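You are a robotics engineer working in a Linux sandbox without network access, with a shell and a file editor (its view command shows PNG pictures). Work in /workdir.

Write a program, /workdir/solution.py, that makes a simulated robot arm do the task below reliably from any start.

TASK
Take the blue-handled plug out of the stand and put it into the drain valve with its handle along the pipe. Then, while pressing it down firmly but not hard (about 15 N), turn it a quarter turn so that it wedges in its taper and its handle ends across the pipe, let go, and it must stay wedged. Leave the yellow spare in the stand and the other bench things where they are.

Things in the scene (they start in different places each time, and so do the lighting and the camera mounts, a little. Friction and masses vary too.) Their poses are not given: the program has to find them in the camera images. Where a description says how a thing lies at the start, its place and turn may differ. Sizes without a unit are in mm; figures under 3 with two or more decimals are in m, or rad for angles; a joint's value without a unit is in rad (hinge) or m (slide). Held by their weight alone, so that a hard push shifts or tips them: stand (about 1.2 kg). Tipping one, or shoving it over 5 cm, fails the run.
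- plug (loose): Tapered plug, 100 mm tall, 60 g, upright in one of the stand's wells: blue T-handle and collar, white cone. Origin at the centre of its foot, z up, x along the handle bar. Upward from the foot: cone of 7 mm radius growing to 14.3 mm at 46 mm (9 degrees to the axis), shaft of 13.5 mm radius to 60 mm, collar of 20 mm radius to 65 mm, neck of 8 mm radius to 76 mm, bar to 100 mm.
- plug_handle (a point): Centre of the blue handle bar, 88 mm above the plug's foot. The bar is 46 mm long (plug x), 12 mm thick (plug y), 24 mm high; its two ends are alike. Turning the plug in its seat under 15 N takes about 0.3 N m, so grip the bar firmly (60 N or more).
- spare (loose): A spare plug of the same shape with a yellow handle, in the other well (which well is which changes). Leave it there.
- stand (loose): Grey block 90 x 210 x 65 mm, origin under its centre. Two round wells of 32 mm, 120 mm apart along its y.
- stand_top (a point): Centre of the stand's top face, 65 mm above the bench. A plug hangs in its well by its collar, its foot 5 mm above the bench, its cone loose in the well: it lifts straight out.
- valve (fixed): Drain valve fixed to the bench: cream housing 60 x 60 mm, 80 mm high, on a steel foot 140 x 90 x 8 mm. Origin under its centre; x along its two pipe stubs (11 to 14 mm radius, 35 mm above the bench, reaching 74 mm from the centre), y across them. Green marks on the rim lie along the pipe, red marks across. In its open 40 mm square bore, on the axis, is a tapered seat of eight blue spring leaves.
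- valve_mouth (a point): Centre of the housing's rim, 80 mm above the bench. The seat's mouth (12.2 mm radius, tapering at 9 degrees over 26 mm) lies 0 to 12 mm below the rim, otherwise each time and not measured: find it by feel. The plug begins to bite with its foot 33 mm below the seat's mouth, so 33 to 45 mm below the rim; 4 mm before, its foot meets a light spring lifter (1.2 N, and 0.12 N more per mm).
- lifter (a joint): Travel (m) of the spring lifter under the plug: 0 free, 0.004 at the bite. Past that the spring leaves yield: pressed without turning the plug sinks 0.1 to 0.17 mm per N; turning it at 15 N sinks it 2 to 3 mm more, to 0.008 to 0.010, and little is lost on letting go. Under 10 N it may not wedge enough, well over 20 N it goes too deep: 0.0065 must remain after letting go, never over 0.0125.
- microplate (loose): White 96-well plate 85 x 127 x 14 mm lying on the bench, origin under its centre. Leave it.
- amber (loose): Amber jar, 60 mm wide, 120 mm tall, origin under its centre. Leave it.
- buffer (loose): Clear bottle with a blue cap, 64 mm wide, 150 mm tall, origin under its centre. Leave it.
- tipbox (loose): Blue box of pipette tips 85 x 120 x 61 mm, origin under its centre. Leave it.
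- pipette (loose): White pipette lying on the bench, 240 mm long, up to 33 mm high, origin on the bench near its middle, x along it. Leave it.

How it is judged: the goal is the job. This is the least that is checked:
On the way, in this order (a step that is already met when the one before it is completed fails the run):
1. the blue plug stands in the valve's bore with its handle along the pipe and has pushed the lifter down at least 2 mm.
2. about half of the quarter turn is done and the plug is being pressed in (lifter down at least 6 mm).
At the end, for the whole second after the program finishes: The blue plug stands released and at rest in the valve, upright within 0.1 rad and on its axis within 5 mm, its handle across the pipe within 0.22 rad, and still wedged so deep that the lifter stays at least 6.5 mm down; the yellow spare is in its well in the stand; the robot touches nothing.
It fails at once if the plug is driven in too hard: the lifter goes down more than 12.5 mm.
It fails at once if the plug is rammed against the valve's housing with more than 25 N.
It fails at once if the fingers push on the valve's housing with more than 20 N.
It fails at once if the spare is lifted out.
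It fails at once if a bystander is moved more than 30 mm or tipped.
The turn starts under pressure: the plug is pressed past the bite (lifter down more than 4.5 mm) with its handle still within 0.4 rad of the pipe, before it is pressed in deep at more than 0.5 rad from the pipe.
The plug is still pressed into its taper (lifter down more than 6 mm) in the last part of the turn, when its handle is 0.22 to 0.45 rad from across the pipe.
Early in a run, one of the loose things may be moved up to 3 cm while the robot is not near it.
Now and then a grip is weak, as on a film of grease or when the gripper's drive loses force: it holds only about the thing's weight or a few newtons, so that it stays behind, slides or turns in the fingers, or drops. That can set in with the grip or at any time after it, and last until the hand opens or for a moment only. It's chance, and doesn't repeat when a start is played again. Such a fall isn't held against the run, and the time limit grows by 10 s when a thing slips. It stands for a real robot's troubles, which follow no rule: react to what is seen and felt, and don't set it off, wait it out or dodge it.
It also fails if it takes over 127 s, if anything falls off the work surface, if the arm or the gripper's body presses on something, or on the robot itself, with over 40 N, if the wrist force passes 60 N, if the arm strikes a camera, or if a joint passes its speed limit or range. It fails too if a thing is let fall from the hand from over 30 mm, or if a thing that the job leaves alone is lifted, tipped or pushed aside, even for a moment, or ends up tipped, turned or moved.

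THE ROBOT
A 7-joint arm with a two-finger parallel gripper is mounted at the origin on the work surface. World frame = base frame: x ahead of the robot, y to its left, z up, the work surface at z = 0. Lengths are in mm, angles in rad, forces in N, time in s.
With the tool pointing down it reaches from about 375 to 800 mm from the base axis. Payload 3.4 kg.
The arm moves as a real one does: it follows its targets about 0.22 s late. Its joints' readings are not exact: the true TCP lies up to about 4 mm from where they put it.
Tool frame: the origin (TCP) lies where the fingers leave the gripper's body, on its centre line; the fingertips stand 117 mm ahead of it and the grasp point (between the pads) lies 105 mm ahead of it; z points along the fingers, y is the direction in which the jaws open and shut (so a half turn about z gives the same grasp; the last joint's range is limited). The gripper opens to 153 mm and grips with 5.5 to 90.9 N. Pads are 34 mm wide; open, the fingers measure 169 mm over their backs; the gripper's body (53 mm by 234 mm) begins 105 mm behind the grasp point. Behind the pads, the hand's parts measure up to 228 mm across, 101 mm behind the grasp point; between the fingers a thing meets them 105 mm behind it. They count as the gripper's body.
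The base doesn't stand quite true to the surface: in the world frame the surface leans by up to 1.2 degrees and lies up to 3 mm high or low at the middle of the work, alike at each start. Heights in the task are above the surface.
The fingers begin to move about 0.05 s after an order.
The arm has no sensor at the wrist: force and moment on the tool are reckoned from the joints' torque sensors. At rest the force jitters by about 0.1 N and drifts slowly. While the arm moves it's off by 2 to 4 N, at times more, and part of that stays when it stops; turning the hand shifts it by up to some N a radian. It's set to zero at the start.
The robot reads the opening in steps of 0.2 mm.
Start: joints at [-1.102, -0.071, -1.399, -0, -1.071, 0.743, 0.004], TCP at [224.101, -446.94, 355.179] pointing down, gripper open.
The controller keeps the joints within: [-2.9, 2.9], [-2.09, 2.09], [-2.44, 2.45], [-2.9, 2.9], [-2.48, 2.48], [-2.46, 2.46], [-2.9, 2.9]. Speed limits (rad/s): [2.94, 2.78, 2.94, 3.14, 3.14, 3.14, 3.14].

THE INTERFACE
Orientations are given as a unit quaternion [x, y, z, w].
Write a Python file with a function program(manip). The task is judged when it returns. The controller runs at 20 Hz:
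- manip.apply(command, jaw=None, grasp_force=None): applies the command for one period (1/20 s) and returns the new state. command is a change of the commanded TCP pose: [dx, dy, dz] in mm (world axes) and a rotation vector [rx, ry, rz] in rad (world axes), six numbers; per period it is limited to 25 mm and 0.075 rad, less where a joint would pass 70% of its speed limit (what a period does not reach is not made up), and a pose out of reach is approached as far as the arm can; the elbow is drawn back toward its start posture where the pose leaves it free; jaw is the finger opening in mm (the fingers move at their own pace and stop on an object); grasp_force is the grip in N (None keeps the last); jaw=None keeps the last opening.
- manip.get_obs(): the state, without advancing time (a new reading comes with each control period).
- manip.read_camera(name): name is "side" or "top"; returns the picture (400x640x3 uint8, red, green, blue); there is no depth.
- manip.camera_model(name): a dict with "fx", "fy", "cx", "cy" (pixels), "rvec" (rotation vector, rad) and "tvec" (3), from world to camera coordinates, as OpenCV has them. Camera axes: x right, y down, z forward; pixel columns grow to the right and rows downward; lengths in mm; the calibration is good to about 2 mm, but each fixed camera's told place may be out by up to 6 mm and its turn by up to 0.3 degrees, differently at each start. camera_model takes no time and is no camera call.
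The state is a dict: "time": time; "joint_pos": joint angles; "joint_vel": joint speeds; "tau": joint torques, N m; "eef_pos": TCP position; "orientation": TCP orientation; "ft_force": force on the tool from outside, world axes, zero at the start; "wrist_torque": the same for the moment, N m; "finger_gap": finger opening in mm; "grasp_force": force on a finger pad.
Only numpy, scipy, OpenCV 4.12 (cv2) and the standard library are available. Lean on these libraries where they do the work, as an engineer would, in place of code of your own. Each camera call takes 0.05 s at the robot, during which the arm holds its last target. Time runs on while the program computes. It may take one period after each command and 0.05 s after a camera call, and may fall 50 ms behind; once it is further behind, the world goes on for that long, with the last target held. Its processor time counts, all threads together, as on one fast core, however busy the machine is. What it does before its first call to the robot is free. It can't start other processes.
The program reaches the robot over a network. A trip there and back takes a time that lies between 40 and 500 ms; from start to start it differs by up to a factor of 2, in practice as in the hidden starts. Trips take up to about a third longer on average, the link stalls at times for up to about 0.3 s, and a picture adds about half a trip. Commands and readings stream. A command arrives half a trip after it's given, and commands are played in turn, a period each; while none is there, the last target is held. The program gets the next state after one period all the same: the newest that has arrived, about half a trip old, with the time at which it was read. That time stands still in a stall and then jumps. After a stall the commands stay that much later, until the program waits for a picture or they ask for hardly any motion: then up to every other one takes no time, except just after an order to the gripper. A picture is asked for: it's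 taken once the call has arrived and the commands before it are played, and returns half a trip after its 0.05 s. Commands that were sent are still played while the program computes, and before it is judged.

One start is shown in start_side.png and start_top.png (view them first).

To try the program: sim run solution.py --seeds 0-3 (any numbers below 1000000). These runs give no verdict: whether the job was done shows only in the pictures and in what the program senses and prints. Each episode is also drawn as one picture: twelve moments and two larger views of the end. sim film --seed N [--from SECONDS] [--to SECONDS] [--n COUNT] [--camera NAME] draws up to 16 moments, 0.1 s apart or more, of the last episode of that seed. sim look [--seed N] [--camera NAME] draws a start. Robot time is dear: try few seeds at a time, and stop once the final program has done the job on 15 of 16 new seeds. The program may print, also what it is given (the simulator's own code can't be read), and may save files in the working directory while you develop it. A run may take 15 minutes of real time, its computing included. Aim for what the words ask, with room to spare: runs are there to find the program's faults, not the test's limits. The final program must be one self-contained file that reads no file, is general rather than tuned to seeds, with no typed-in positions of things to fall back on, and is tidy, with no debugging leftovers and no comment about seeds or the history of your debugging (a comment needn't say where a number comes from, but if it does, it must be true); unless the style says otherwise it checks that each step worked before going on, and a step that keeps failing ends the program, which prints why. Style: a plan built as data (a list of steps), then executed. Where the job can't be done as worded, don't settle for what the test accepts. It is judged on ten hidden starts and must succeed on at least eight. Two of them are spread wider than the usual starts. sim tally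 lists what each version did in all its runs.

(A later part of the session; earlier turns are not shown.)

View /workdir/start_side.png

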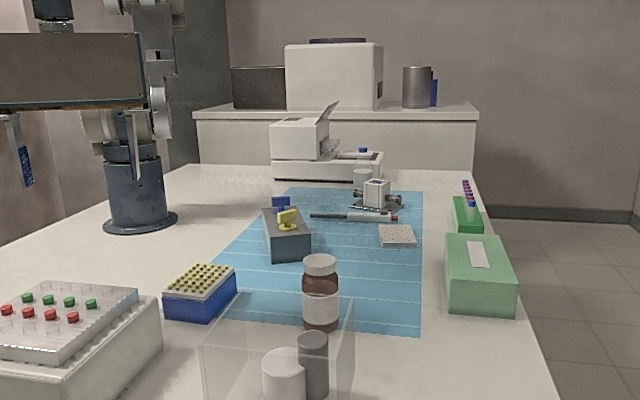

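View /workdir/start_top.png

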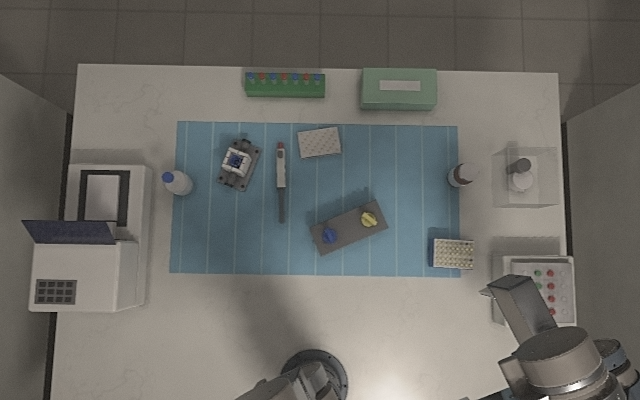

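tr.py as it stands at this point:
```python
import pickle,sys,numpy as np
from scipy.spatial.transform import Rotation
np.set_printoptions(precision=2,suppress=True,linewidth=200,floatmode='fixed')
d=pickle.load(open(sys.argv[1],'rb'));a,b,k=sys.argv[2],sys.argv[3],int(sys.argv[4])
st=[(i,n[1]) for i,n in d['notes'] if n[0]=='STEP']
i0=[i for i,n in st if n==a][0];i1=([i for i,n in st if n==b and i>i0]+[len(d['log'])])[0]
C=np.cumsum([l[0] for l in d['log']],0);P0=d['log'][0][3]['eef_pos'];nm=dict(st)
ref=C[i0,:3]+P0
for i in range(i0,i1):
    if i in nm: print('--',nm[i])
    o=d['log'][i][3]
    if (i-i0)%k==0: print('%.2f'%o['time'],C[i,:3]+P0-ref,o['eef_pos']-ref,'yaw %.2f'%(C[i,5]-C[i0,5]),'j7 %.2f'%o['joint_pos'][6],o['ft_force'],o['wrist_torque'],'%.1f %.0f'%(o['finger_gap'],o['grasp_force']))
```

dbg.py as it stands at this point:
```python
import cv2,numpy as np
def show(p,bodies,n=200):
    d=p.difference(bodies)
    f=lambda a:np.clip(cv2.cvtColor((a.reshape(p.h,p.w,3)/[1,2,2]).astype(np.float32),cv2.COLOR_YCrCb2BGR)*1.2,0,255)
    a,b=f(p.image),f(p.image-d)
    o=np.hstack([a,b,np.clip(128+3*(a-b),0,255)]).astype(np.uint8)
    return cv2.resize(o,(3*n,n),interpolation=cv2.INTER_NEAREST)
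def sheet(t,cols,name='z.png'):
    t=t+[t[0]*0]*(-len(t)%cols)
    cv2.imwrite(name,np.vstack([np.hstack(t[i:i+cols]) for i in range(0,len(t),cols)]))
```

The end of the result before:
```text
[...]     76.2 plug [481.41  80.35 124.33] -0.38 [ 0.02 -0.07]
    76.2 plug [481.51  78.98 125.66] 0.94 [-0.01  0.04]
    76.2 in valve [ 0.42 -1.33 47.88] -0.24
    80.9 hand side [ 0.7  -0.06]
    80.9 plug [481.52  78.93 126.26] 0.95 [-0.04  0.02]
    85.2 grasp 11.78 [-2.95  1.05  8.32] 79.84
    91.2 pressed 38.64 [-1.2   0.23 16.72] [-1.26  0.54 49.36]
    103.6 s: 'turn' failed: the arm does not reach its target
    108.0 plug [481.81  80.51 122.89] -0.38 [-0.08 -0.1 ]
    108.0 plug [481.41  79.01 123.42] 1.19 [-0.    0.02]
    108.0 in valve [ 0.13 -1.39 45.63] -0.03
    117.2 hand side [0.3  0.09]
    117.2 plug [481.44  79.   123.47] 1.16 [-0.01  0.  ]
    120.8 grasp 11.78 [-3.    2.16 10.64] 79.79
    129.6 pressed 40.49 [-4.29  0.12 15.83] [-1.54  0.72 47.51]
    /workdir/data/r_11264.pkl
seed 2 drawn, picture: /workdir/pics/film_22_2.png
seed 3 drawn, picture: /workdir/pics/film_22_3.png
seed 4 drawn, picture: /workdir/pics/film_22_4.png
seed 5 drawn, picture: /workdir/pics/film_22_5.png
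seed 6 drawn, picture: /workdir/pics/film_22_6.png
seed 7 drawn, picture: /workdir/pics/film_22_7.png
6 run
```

```bash
cd /workdir; python3 tr.py data/r_27856.pkl press release 8 | head -32; python3 tr.py data/r_6183.pkl press release 8 | head -32;  python3 - <<'E'
import pickle,numpy as np
from dbg import *
np.set_printoptions(precision=2,suppress=True,linewidth=200)
fs='27856 6183 6394 8847 29736 11264'.split()
sheet([t for f in fs for t in pickle.load(open(f'data/r_{f}.pkl','rb'))['tiles']],2)
for f in fs[:3]:
    d=pickle.load(open(f'data/r_{f}.pkl','rb'));C=np.cumsum([l[0] for l in d['log']],0)[:,:3]+d['shots'][0][2]['eef_pos']
    for n,im,o,i in d['shots'][2:11]: print(f,n,'%.2f'%o['time'],o['eef_pos']-C[i-1])
d=pickle.load(open(f'data/r_11264.pkl','rb'))
for l in d['log']:
    o=l[3]
    if 70<o['time']<72.3: print('%.2f'%o['time'],l[1],l[2],o['finger_gap'],'%.1f'%o['grasp_force'],o['ft_force'])
d=pickle.load(open(f'data/r_6183.pkl','rb'))
for l in d['log'][::2]:
    o=l[3]
    if 72<o['time']<77.3: print('%.2f'%o['time'],l[1],l[2],o['finger_gap'],'%.1f'%o['grasp_force'],o['ft_force'],o['eef_pos'])
E
```

View /workdir/z.png

```text
-- press
42.22 [0.00 0.00 0.00] [0.19 0.23 1.97] yaw 0.00 j7 0.83 [-2.08 -0.04  8.69] [-0.02  0.55  0.04] 11.8 80
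42.62 [-0.10  0.01 -0.03] [0.19 0.22 1.55] yaw 0.00 j7 0.83 [-2.47 -0.43 12.62] [-0.04  0.75 -0.00] 11.8 80
43.02 [-0.22  0.00 -0.20] [0.18 0.21 1.31] yaw 0.00 j7 0.83 [-3.07 -0.75 14.33] [-0.06  0.83  0.02] 11.8 80
-- turn
43.42 [-0.36 -0.01 -0.32] [0.14 0.20 1.27] yaw 0.00 j7 0.83 [-2.90 -0.66 14.95] [-0.06  0.82  0.01] 11.8 80
43.82 [-0.49 -0.00 -0.50] [0.10 0.19 1.22] yaw 0.03 j7 0.83 [-2.77 -0.53 15.65] [-0.04  0.79  0.00] 11.8 80
44.22 [-0.59  0.03 -0.75] [0.05 0.18 1.11] yaw 0.08 j7 0.82 [-2.43 -0.83 14.95] [-0.02  0.74 -0.06] 11.8 80
44.62 [-0.68  0.08 -1.10] [0.03 0.18 0.86] yaw 0.15 j7 0.79 [-2.33  0.14 14.31] [ 0.02  0.67 -0.06] 11.8 80
45.02 [-0.76  0.18 -1.48] [0.02 0.21 0.59] yaw 0.25 j7 0.74 [-2.40  0.15 15.02] [ 0.10  0.59 -0.08] 11.8 80
45.42 [-0.84  0.30 -1.85] [0.03 0.27 0.30] yaw 0.35 j7 0.66 [-1.85  1.07 14.24] [ 0.09  0.65 -0.10] 11.8 80
45.82 [-0.90  0.43 -2.16] [0.04 0.34 0.00] yaw 0.47 j7 0.56 [-1.59  1.23 14.84] [ 0.20  0.65 -0.15] 11.8 80
46.22 [-0.98  0.57 -2.37] [ 0.04  0.43 -0.28] yaw 0.60 j7 0.45 [-1.75  1.17 15.10] [ 0.34  0.68 -0.18] 11.8 80
46.62 [-1.08  0.76 -2.47] [ 0.04  0.54 -0.53] yaw 0.73 j7 0.33 [-2.41  2.21 14.00] [ 0.39  0.67 -0.16] 11.8 80
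47.02 [-1.22  0.96 -2.60] [ 0.01  0.70 -0.72] yaw 0.87 j7 0.20 [-1.72  1.37 14.63] [ 0.56  0.66 -0.21] 11.8 80
47.42 [-1.37  1.14 -2.74] [-0.04  0.90 -0.87] yaw 1.00 j7 0.07 [-1.62  1.13 15.00] [ 0.57  0.61 -0.21] 11.8 80
47.82 [-1.51  1.29 -2.85] [-0.10  1.08 -1.00] yaw 1.13 j7 -0.07 [-1.95  2.29 14.40] [ 0.49  0.56 -0.23] 11.8 80
48.23 [-1.65  1.47 -2.97] [-0.21  1.25 -1.12] yaw 1.25 j7 -0.20 [-1.09  1.44 13.94] [ 0.48  0.54 -0.25] 11.8 80
48.62 [-1.77  1.59 -3.10] [-0.32  1.41 -1.22] yaw 1.35 j7 -0.32 [-1.58  0.75 14.38] [ 0.51  0.51 -0.21] 11.8 80
49.02 [-1.91  1.70 -3.23] [-0.42  1.55 -1.31] yaw 1.44 j7 -0.43 [-1.98  2.36 14.97] [ 0.46  0.52 -0.27] 11.8 80
49.42 [-2.05  1.83 -3.35] [-0.53  1.66 -1.39] yaw 1.51 j7 -0.54 [-1.80  0.83 14.06] [ 0.41  0.46 -0.22] 11.8 80
49.81 [-2.18  1.92 -3.47] [-0.63  1.76 -1.46] yaw 1.55 j7 -0.62 [-2.06  2.01 14.95] [ 0.28  0.49 -0.30] 11.8 80
50.21 [-2.28  1.99 -3.54] [-0.72  1.84 -1.51] yaw 1.57 j7 -0.68 [-1.62  0.75 16.01] [ 0.22  0.50 -0.26] 11.8 80
50.61 [-2.30  2.00 -3.54] [-0.79  1.90 -1.56] yaw 1.57 j7 -0.72 [-1.65  0.40 16.63] [ 0.11  0.52 -0.26] 11.8 80
51.02 [-2.30  2.00 -3.54] [-0.84  1.92 -1.57] yaw 1.57 j7 -0.73 [-1.38  0.55 16.69] [ 0.01  0.44 -0.27] 11.8 80
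51.40 [-2.30  2.00 -3.54] [-0.84  1.92 -1.58] yaw 1.57 j7 -0.74 [-1.29  0.72 16.52] [ 0.01  0.44 -0.29] 11.8 80
51.82 [-2.30  2.00 -3.54] [-0.84  1.92 -1.58] yaw 1.57 j7 -0.74 [-1.29  0.71 16.57] [ 0.01  0.44 -0.30] 11.8 80
52.21 [-2.30  2.00 -3.54] [-0.83  1.91 -1.57] yaw 1.57 j7 -0.74 [-1.26  0.73 16.63] [-0.00  0.45 -0.29] 11.8 80
52.61 [-2.30  2.00 -3.54] [-0.84  1.92 -1.57] yaw 1.57 j7 -0.74 [-1.23  0.76 16.55] [ 0.00  0.45 -0.30] 11.8 80
53.02 [-3.77  2.10 -5.52] [-0.84  1.92 -1.57] yaw 1.57 j7 -0.74 [-1.27  0.62 16.65] [ 0.01  0.45 -0.30] 11.8 80
53.42 [-3.77  2.10 -5.52] [-0.84  1.92 -1.57] yaw 1.57 j7 -0.74 [-1.15  0.71 16.81] [-0.01  0.44 -0.30] 11.8 80
53.83 [-3.77  2.10 -5.52] [-0.96  2.18 -1.62] yaw 1.57 j7 -0.74 [-0.01 -1.07 25.38] [-0.54  0.07 -0.28] 11.8 80
-- press
39.46 [0.00 0.00 0.00] [0.28 0.13 1.01] yaw 0.00 j7 0.38 [-5.26 -0.79  6.17] [-0.18  1.57  0.00] 11.8 80
39.84 [-0.16 -0.05 -0.05] [0.17 0.08 0.49] yaw 0.00 j7 0.38 [-5.61 -0.93  7.62] [-0.17  1.62  0.01] 11.8 80
40.27 [-0.34 -0.12 -0.44] [0.09 0.04 0.24] yaw 0.00 j7 0.38 [-5.91 -1.03  8.66] [-0.17  1.66  0.02] 11.8 80
40.66 [-0.53 -0.18 -0.80] [0.03 0.01 0.13] yaw 0.00 j7 0.38 [-5.78 -1.08  9.29] [-0.16  1.64  0.02] 11.8 80
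41.06 [-0.72 -0.25 -1.11] [-0.04 -0.03 -0.05] yaw 0.00 j7 0.38 [-6.07 -1.04 10.70] [-0.17  1.66  0.02] 11.8 80
41.46 [-0.91 -0.32 -1.34] [-0.11 -0.06 -0.22] yaw 0.00 j7 0.38 [-5.88 -1.02 11.62] [-0.16  1.64  0.01] 11.8 80
41.87 [-1.09 -0.38 -1.53] [-0.18 -0.09 -0.35] yaw 0.00 j7 0.38 [-5.89 -0.95 12.82] [-0.16  1.64  0.02] 11.8 80
42.26 [-1.28 -0.44 -1.65] [-0.24 -0.13 -0.45] yaw 0.00 j7 0.38 [-5.92 -1.23 13.31] [-0.16  1.62  0.02] 11.8 80
-- turn
42.65 [-1.46 -0.51 -1.76] [-0.31 -0.16 -0.51] yaw 0.00 j7 0.38 [-5.68 -0.77 13.70] [-0.12  1.58  0.01] 11.8 80
43.06 [-1.63 -0.56 -1.95] [-0.38 -0.20 -0.55] yaw 0.03 j7 0.38 [-5.51 -0.78 13.79] [-0.11  1.54  0.03] 11.8 80
43.44 [-1.79 -0.62 -2.22] [-0.43 -0.23 -0.65] yaw 0.08 j7 0.37 [-5.23 -0.82 13.63] [-0.11  1.44 -0.03] 11.8 80
43.85 [-1.94 -0.69 -2.59] [-0.50 -0.27 -0.89] yaw 0.15 j7 0.34 [-5.43 -0.66 12.49] [-0.15  1.29 -0.07] 11.8 80
44.27 [-2.07 -0.75 -3.02] [-0.55 -0.31 -1.17] yaw 0.25 j7 0.28 [-4.21 -0.99 12.50] [-0.30  1.11 -0.11] 11.8 80
44.66 [-2.16 -0.83 -3.43] [-0.59 -0.35 -1.46] yaw 0.35 j7 0.20 [-3.64 -2.05 12.32] [-0.56  0.92 -0.12] 11.8 80
45.06 [-2.24 -0.96 -3.76] [-0.63 -0.39 -1.77] yaw 0.47 j7 0.11 [-3.79 -3.42 13.59] [-0.89  0.82 -0.15] 11.8 80
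45.47 [-2.29 -1.14 -3.98] [-0.63 -0.46 -2.08] yaw 0.60 j7 -0.01 [-2.57 -2.80 13.73] [-0.89  0.68 -0.20] 11.8 80
45.87 [-2.33 -1.30 -4.07] [-0.60 -0.58 -2.35] yaw 0.73 j7 -0.13 [-2.31 -3.10 14.22] [-0.84  0.67 -0.19] 11.8 80
46.25 [-2.38 -1.48 -4.16] [-0.56 -0.70 -2.55] yaw 0.87 j7 -0.25 [-3.05 -3.49 13.65] [-0.78  0.69 -0.20] 11.8 80
46.64 [-2.40 -1.63 -4.28] [-0.51 -0.81 -2.68] yaw 1.00 j7 -0.39 [-2.57 -3.59 12.95] [-0.66  0.61 -0.19] 11.8 80
47.06 [-2.41 -1.77 -4.45] [-0.45 -0.93 -2.79] yaw 1.13 j7 -0.53 [-2.05 -1.43 12.23] [-0.37  0.54 -0.24] 11.8 80
47.46 [-2.43 -1.86 -4.65] [-0.38 -1.02 -2.87] yaw 1.25 j7 -0.66 [-2.93 -1.35 12.70] [-0.25  0.62 -0.27] 11.8 80
47.86 [-2.47 -1.95 -4.80] [-0.31 -1.08 -2.96] yaw 1.35 j7 -0.78 [-2.39 -1.17 13.13] [-0.14  0.59 -0.25] 11.8 80
48.27 [-2.49 -2.01 -4.94] [-0.24 -1.12 -3.06] yaw 1.44 j7 -0.90 [-2.39 -1.44 13.27] [-0.13  0.57 -0.25] 11.8 80
48.66 [-2.50 -2.03 -5.03] [-0.20 -1.14 -3.14] yaw 1.51 j7 -1.00 [-3.28 -0.47 14.21] [-0.05  0.61 -0.33] 11.8 80
49.06 [-2.53 -2.06 -5.09] [-0.15 -1.15 -3.20] yaw 1.55 j7 -1.08 [-1.98 -1.08 14.08] [-0.04  0.51 -0.26] 11.8 80
49.47 [-2.55 -2.14 -5.16] [-0.12 -1.15 -3.26] yaw 1.57 j7 -1.14 [-2.00 -1.85 15.38] [-0.12  0.50 -0.27] 11.8 80
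49.87 [-2.55 -2.15 -5.16] [-0.11 -1.16 -3.29] yaw 1.57 j7 -1.18 [-2.26 -2.10 14.78] [-0.12  0.52 -0.27] 11.8 80
50.27 [-2.55 -2.15 -5.16] [-0.11 -1.18 -3.30] yaw 1.57 j7 -1.19 [-2.22 -1.80 14.56] [-0.03  0.51 -0.28] 11.8 80
50.67 [-2.55 -2.15 -5.16] [-0.11 -1.18 -3.30] yaw 1.57 j7 -1.19 [-2.28 -1.67 14.53] [-0.02  0.52 -0.28] 11.8 80
51.04 [-2.55 -2.15 -5.16] [-0.11 -1.18 -3.30] yaw 1.57 j7 -1.19 [-2.29 -1.69 14.50] [-0.00  0.53 -0.28] 11.8 80
27856 top 5.27 [ 0.07 -0.09  0.51]
27856 side 6.03 [ 0.   -0.05  0.2 ]
27856 top 8.79 [ 0.09 -0.12  0.22]
27856 side 9.54 [ 0.02 -0.03  0.23]
27856 side 13.33 [-0.22  0.09  0.18]
27856 side 19.71 [-0.07 -0.03  0.11]
27856 side 22.70 [ 0.04 -0.09  0.22]
27856 top 60.83 [1.69 0.68 0.02]
27856 side 61.62 [ 0.01 -0.03  0.17]
6183 top 5.18 [ 0.12 -0.1   0.44]
6183 side 5.96 [-0.01 -0.05  0.14]
6183 top 8.78 [ 0.02 -0.18  0.15]
6183 side 9.51 [-0.02 -0.04  0.17]
6183 side 12.58 [-0.    0.13  0.21]
6183 side 18.81 [-0.19 -0.01  0.04]
6183 side 22.52 [ 0.11 -0.    0.39]
6183 top 60.73 [1.34 0.64 0.07]
6183 side 61.49 [ 0.02 -0.03  0.17]
6394 top 5.27 [ 0.04 -0.09  0.33]
6394 side 6.06 [ 0.02 -0.05  0.21]
6394 top 8.86 [ 0.09 -0.11  0.29]
6394 side 9.67 [-0.   -0.04  0.11]
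6394 side 13.68 [-0.15  0.11  0.17]
6394 side 19.93 [-0.05  0.01  0.09]
6394 side 23.27 [ 0.12 -0.08  0.39]
6394 top 59.23 [1.31 0.87 0.01]
6394 side 60.05 [ 0.03 -0.01  0.17]
70.04 10.0 8 59.94700000000001 0.0 [-2.3  -1.56  1.69]
70.09 8.0 8 58.437000000000005 0.0 [-2.3  -1.62  1.69]
70.13 6.0 8 52.548 0.0 [-2.26 -1.53  1.75]
70.19 4.0 8 41.223000000000006 0.0 [-2.31 -1.51  1.76]
70.23 2.0 8 32.465 0.0 [-2.32 -1.5   1.72]
70.29 0 80.0 25.67 0.0 [-2.35 -1.52  1.77]
70.33 0 80.0 22.952 0.0 [-2.29 -1.49  1.68]
70.38 0 80.0 20.989 0.0 [-2.34 -1.58  1.82]
70.45 0 80.0 17.667 0.0 [-2.32 -1.48  1.69]
70.50 None None 15.553 0.0 [-2.37 -1.41  1.68]
70.55 None None 13.590000000000002 2.9 [-6.55  2.18  5.25]
70.60 None None 12.08 8.0 [-5.81  1.9   7.65]
70.64 None None 12.08 8.0 [-5.21  0.27  7.86]
70.69 None None 12.08 8.0 [-5.27  0.12  7.82]
70.74 None None 12.08 8.0 [-5.19  0.11  7.78]
70.78 None None 11.778 80.0 [-5.59  2.31  5.57]
70.84 None None 11.929 10.7 [-3.66  0.15  2.41]
70.89 None None 12.08 3.2 [-3.96  0.21  1.68]
70.93 None None 12.08 2.7 [-4.12  0.33  1.82]
71.00 None None 12.08 2.6 [-4.55  0.61  1.88]
71.05 None None 12.08 2.6 [-4.86  0.87  1.89]
71.10 None None 12.08 2.6 [-5.04  1.06  1.86]
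71.15 None None 12.08 2.6 [-5.35  1.09  1.83]
71.20 None None 12.08 2.6 [-5.67  1.21  1.86]
71.25 None None 12.08 2.6 [-5.98  1.43  1.94]
71.30 None None 12.08 2.6 [-6.17  1.46  1.93]
71.35 None None 12.08 2.6 [-6.27  1.49  1.81]
71.39 None None 12.08 2.6 [-6.29  1.56  1.83]
71.45 None None 12.08 2.6 [-6.34  1.46  1.78]
71.49 None None 12.08 2.6 [-6.31  1.48  1.8 ]
71.53 None None 12.08 2.6 [-6.39  1.45  1.86]
71.59 None None 12.231 2.6 [-6.5   1.38  1.89]
71.64 None None 12.231 2.6 [-6.42  1.34  1.82]
71.69 None None 12.231 2.6 [-6.46  1.28  1.85]
71.75 None None 12.231 2.6 [-6.42  1.12  1.94]
71.79 None None 12.231 2.6 [-6.56  1.17  1.92]
71.85 None None 12.231 2.6 [-6.47  1.12  1.7 ]
71.90 None None 12.382000000000001 2.6 [-6.41  1.33  1.45]
71.94 None None 12.382000000000001 2.6 [-6.53  1.32  1.42]
72.00 None None 12.684000000000001 2.6 [-6.73  1.65  2.07]
72.05 None None 12.835 2.6 [-7.02  1.5   1.98]
72.09 None None 13.137 2.6 [-7.4   1.27  1.37]
72.14 None None 13.439000000000002 2.6 [-7.02  0.77  1.07]
72.20 None None 13.892000000000001 2.6 [-7.42  0.62  1.63]
72.25 13.892000000000001 None 14.345000000000002 2.6 [-7.49  0.83  1.03]
72.08 16.0 8 59.94700000000001 0.0 [-2.73 -1.59  0.7 ] [459.1  233.93 233.78]
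72.20 12.0 8 59.94700000000001 0.0 [-2.69 -1.66  0.86] [459.1  233.93 233.76]
72.31 8.0 8 52.548 0.0 [-2.72 -1.69  0.85] [459.09 233.94 233.75]
72.40 4.0 8 34.126000000000005 0.0 [-2.74 -1.64  0.92] [459.1  233.93 233.74]
72.51 0 80.0 22.952 0.0 [-2.78 -1.57  0.86] [459.1  233.94 233.73]
72.60 0 80.0 18.724 0.0 [-2.77 -1.62  0.94] [459.1  233.94 233.72]
72.71 None None 14.194000000000003 2.8 [-8.09 -0.46  3.85] [458.97 233.92 233.69]
72.78 None None 12.835 7.9 [-7.07 -0.7   6.87] [458.54 233.99 233.68]
72.90 None None 12.835 7.9 [-6.77 -1.25  6.7 ] [458.52 234.02 233.68]
73.00 None None 11.778 79.9 [-7.7   0.03 11.04] [458.38 234.05 233.71]
73.11 None None 11.778 79.9 [-7.64 -0.09 10.96] [458.38 234.05 233.7 ]
73.20 None None 11.778 79.9 [-7.66 -0.06 10.95] [458.38 234.05 233.71]
73.28 None None 11.778 79.9 [-7.66 -0.05 10.91] [458.38 234.05 233.71]
73.39 None None 11.778 79.9 [-7.67 -0.12 10.92] [458.38 234.05 233.71]
73.51 None None 11.778 79.9 [-7.65 -0.08 10.95] [458.38 234.05 233.7 ]
73.60 None None 11.778 79.9 [-7.61 -0.14 10.94] [458.38 234.05 233.71]
73.71 None None 11.778 79.9 [-7.68 -0.08 10.98] [458.38 234.04 233.71]
73.80 None None 11.778 79.9 [-7.61 -0.08 10.88] [458.38 234.05 233.7 ]
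73.89 None None 11.778 79.9 [-7.52 -0.1  10.69] [458.38 234.05 233.7 ]
74.00 None None 11.778 79.9 [-7.08 -0.97 10.37] [458.37 234.08 233.71]
74.08 None None 11.778 79.9 [-7.17 -0.38  9.59] [458.35 234.11 233.71]
74.20 None None 11.778 79.9 [-5.5  -1.31  7.37] [458.33 234.15 233.73]
74.30 None None 11.778 79.9 [-4.5  -2.41  5.66] [458.33 234.16 233.77]
74.40 None None 11.778 79.8 [-4.05 -2.88  5.3 ] [458.32 234.16 233.81]
74.48 None None 11.778 79.8 [-4.24 -2.77  4.69] [458.33 234.16 233.87]
74.61 None None 11.778 79.8 [-2.96 -3.21  4.04] [458.34 234.15 233.97]
74.69 None None 11.778 79.8 [-3.1  -2.66  4.08] [458.34 234.14 234.04]
74.81 None None 11.778 79.8 [-3.28 -2.76  4.54] [458.36 234.13 234.16]
74.90 None None 11.778 79.8 [-3.44 -2.05  3.49] [458.37 234.12 234.25]
75.00 None None 11.778 79.8 [-3.02 -3.21  4.03] [458.4  234.1  234.34]
75.10 None None 11.778 79.8 [-2.42 -3.19  4.03] [458.42 234.08 234.42]
75.19 None None 11.778 79.8 [-2.16 -2.37  4.29] [458.45 234.06 234.5 ]
75.28 None None 11.778 79.9 [-1.81 -3.03  5.2 ] [458.48 234.03 234.56]
75.40 None None 11.778 79.8 [-1.49 -2.83  5.11] [458.52 234.01 234.64]
75.51 None None 11.778 79.8 [-3.28 -3.21  5.61] [458.55 233.98 234.71]
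75.60 None None 11.778 79.9 [-2.22 -3.09  4.83] [458.58 233.95 234.76]
75.70 None None 11.778 79.9 [-2.43 -2.58  5.72] [458.61 233.92 234.8 ]
75.81 None None 11.778 79.8 [-1.74 -4.38  5.87] [458.64 233.88 234.85]
75.90 None None 11.778 79.8 [-1.9  -4.59  5.02] [458.65 233.86 234.88]
75.99 None None 11.778 79.9 [-2.37 -4.55  5.96] [458.67 233.83 234.92]
76.11 None None 11.778 79.8 [-2.08 -4.01  5.81] [458.69 233.79 234.96]
76.19 None None 11.778 79.8 [-0.64 -3.43  4.93] [458.71 233.76 234.99]
76.30 None None 11.778 79.9 [-0.4  -3.82  5.93] [458.72 233.73 235.02]
76.40 None None 11.778 79.8 [-0.77 -4.33  5.37] [458.73 233.69 235.06]
76.48 None None 11.778 79.8 [-0.85 -4.21  5.59] [458.73 233.67 235.09]
76.60 None None 11.778 79.8 [-1.45 -3.98  4.94] [458.74 233.64 235.12]
76.70 None None 11.778 79.9 [-0.84 -4.49  4.86] [458.74 233.61 235.16]
76.80 None None 11.778 79.9 [-0.63 -4.39  4.67] [458.74 233.59 235.19]
76.91 None None 11.778 79.8 [-0.81 -4.42  4.43] [458.74 233.57 235.22]
77.00 None None 11.778 79.9 [-0.43 -4.69  4.56] [458.75 233.55 235.25]
77.08 None None 11.778 79.9 [-0.16 -4.57  4.96] [458.74 233.54 235.26]
77.20 None None 11.778 79.9 [-0.25 -4.31  3.84] [458.74 233.52 235.29]
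Traceback (most recent call last):
  File "/workdir/tr.py", line 12, in <module>
    if (i-i0)%k==0: print('%.2f'%o['time'],C[i,:3]+P0-ref,o['eef_pos']-ref,'yaw %.2f'%(C[i,5]-C[i0,5]),'j7 %.2f'%o['joint_pos'][6],o['ft_force'],o['wrist_torque'],'%.1f %.0f'%(o['finger_gap'],o['grasp_force']))
                    ~~~~~^^^^^^^^^^^^^^^^^^^^^^^^^^^^^^^^^^^^^^^^^^^^^^^^^^^^^^^^^^^^^^^^^^^^^^^^^^^^^^^^^^^^^^^^^^^^^^^^^^^^^^^^^^^^^^^^^^^^^^^^^^^^^^^^^^^^^^^^^^^^^^^^^^^^^^^^^^^^^^^^^^^^^^^^^^^^^^^^^^^^^^^^^
BrokenPipeError: [Errno 32] Broken pipe
Traceback (most recent call last):
  File "/workdir/tr.py", line 12, in <module>
    if (i-i0)%k==0: print('%.2f'%o['time'],C[i,:3]+P0-ref,o['eef_pos']-ref,'yaw %.2f'%(C[i,5]-C[i0,5]),'j7 %.2f'%o['joint_pos'][6],o['ft_force'],o['wrist_torque'],'%.1f %.0f'%(o['finger_gap'],o['grasp_force']))
                    ~~~~~^^^^^^^^^^^^^^^^^^^^^^^^^^^^^^^^^^^^^^^^^^^^^^^^^^^^^^^^^^^^^^^^^^^^^^^^^^^^^^^^^^^^^^^^^^^^^^^^^^^^^^^^^^^^^^^^^^^^^^^^^^^^^^^^^^^^^^^^^^^^^^^^^^^^^^^^^^^^^^^^^^^^^^^^^^^^^^^^^^^^^^^^^
BrokenPipeError: [Errno 32] Broken pipe
```

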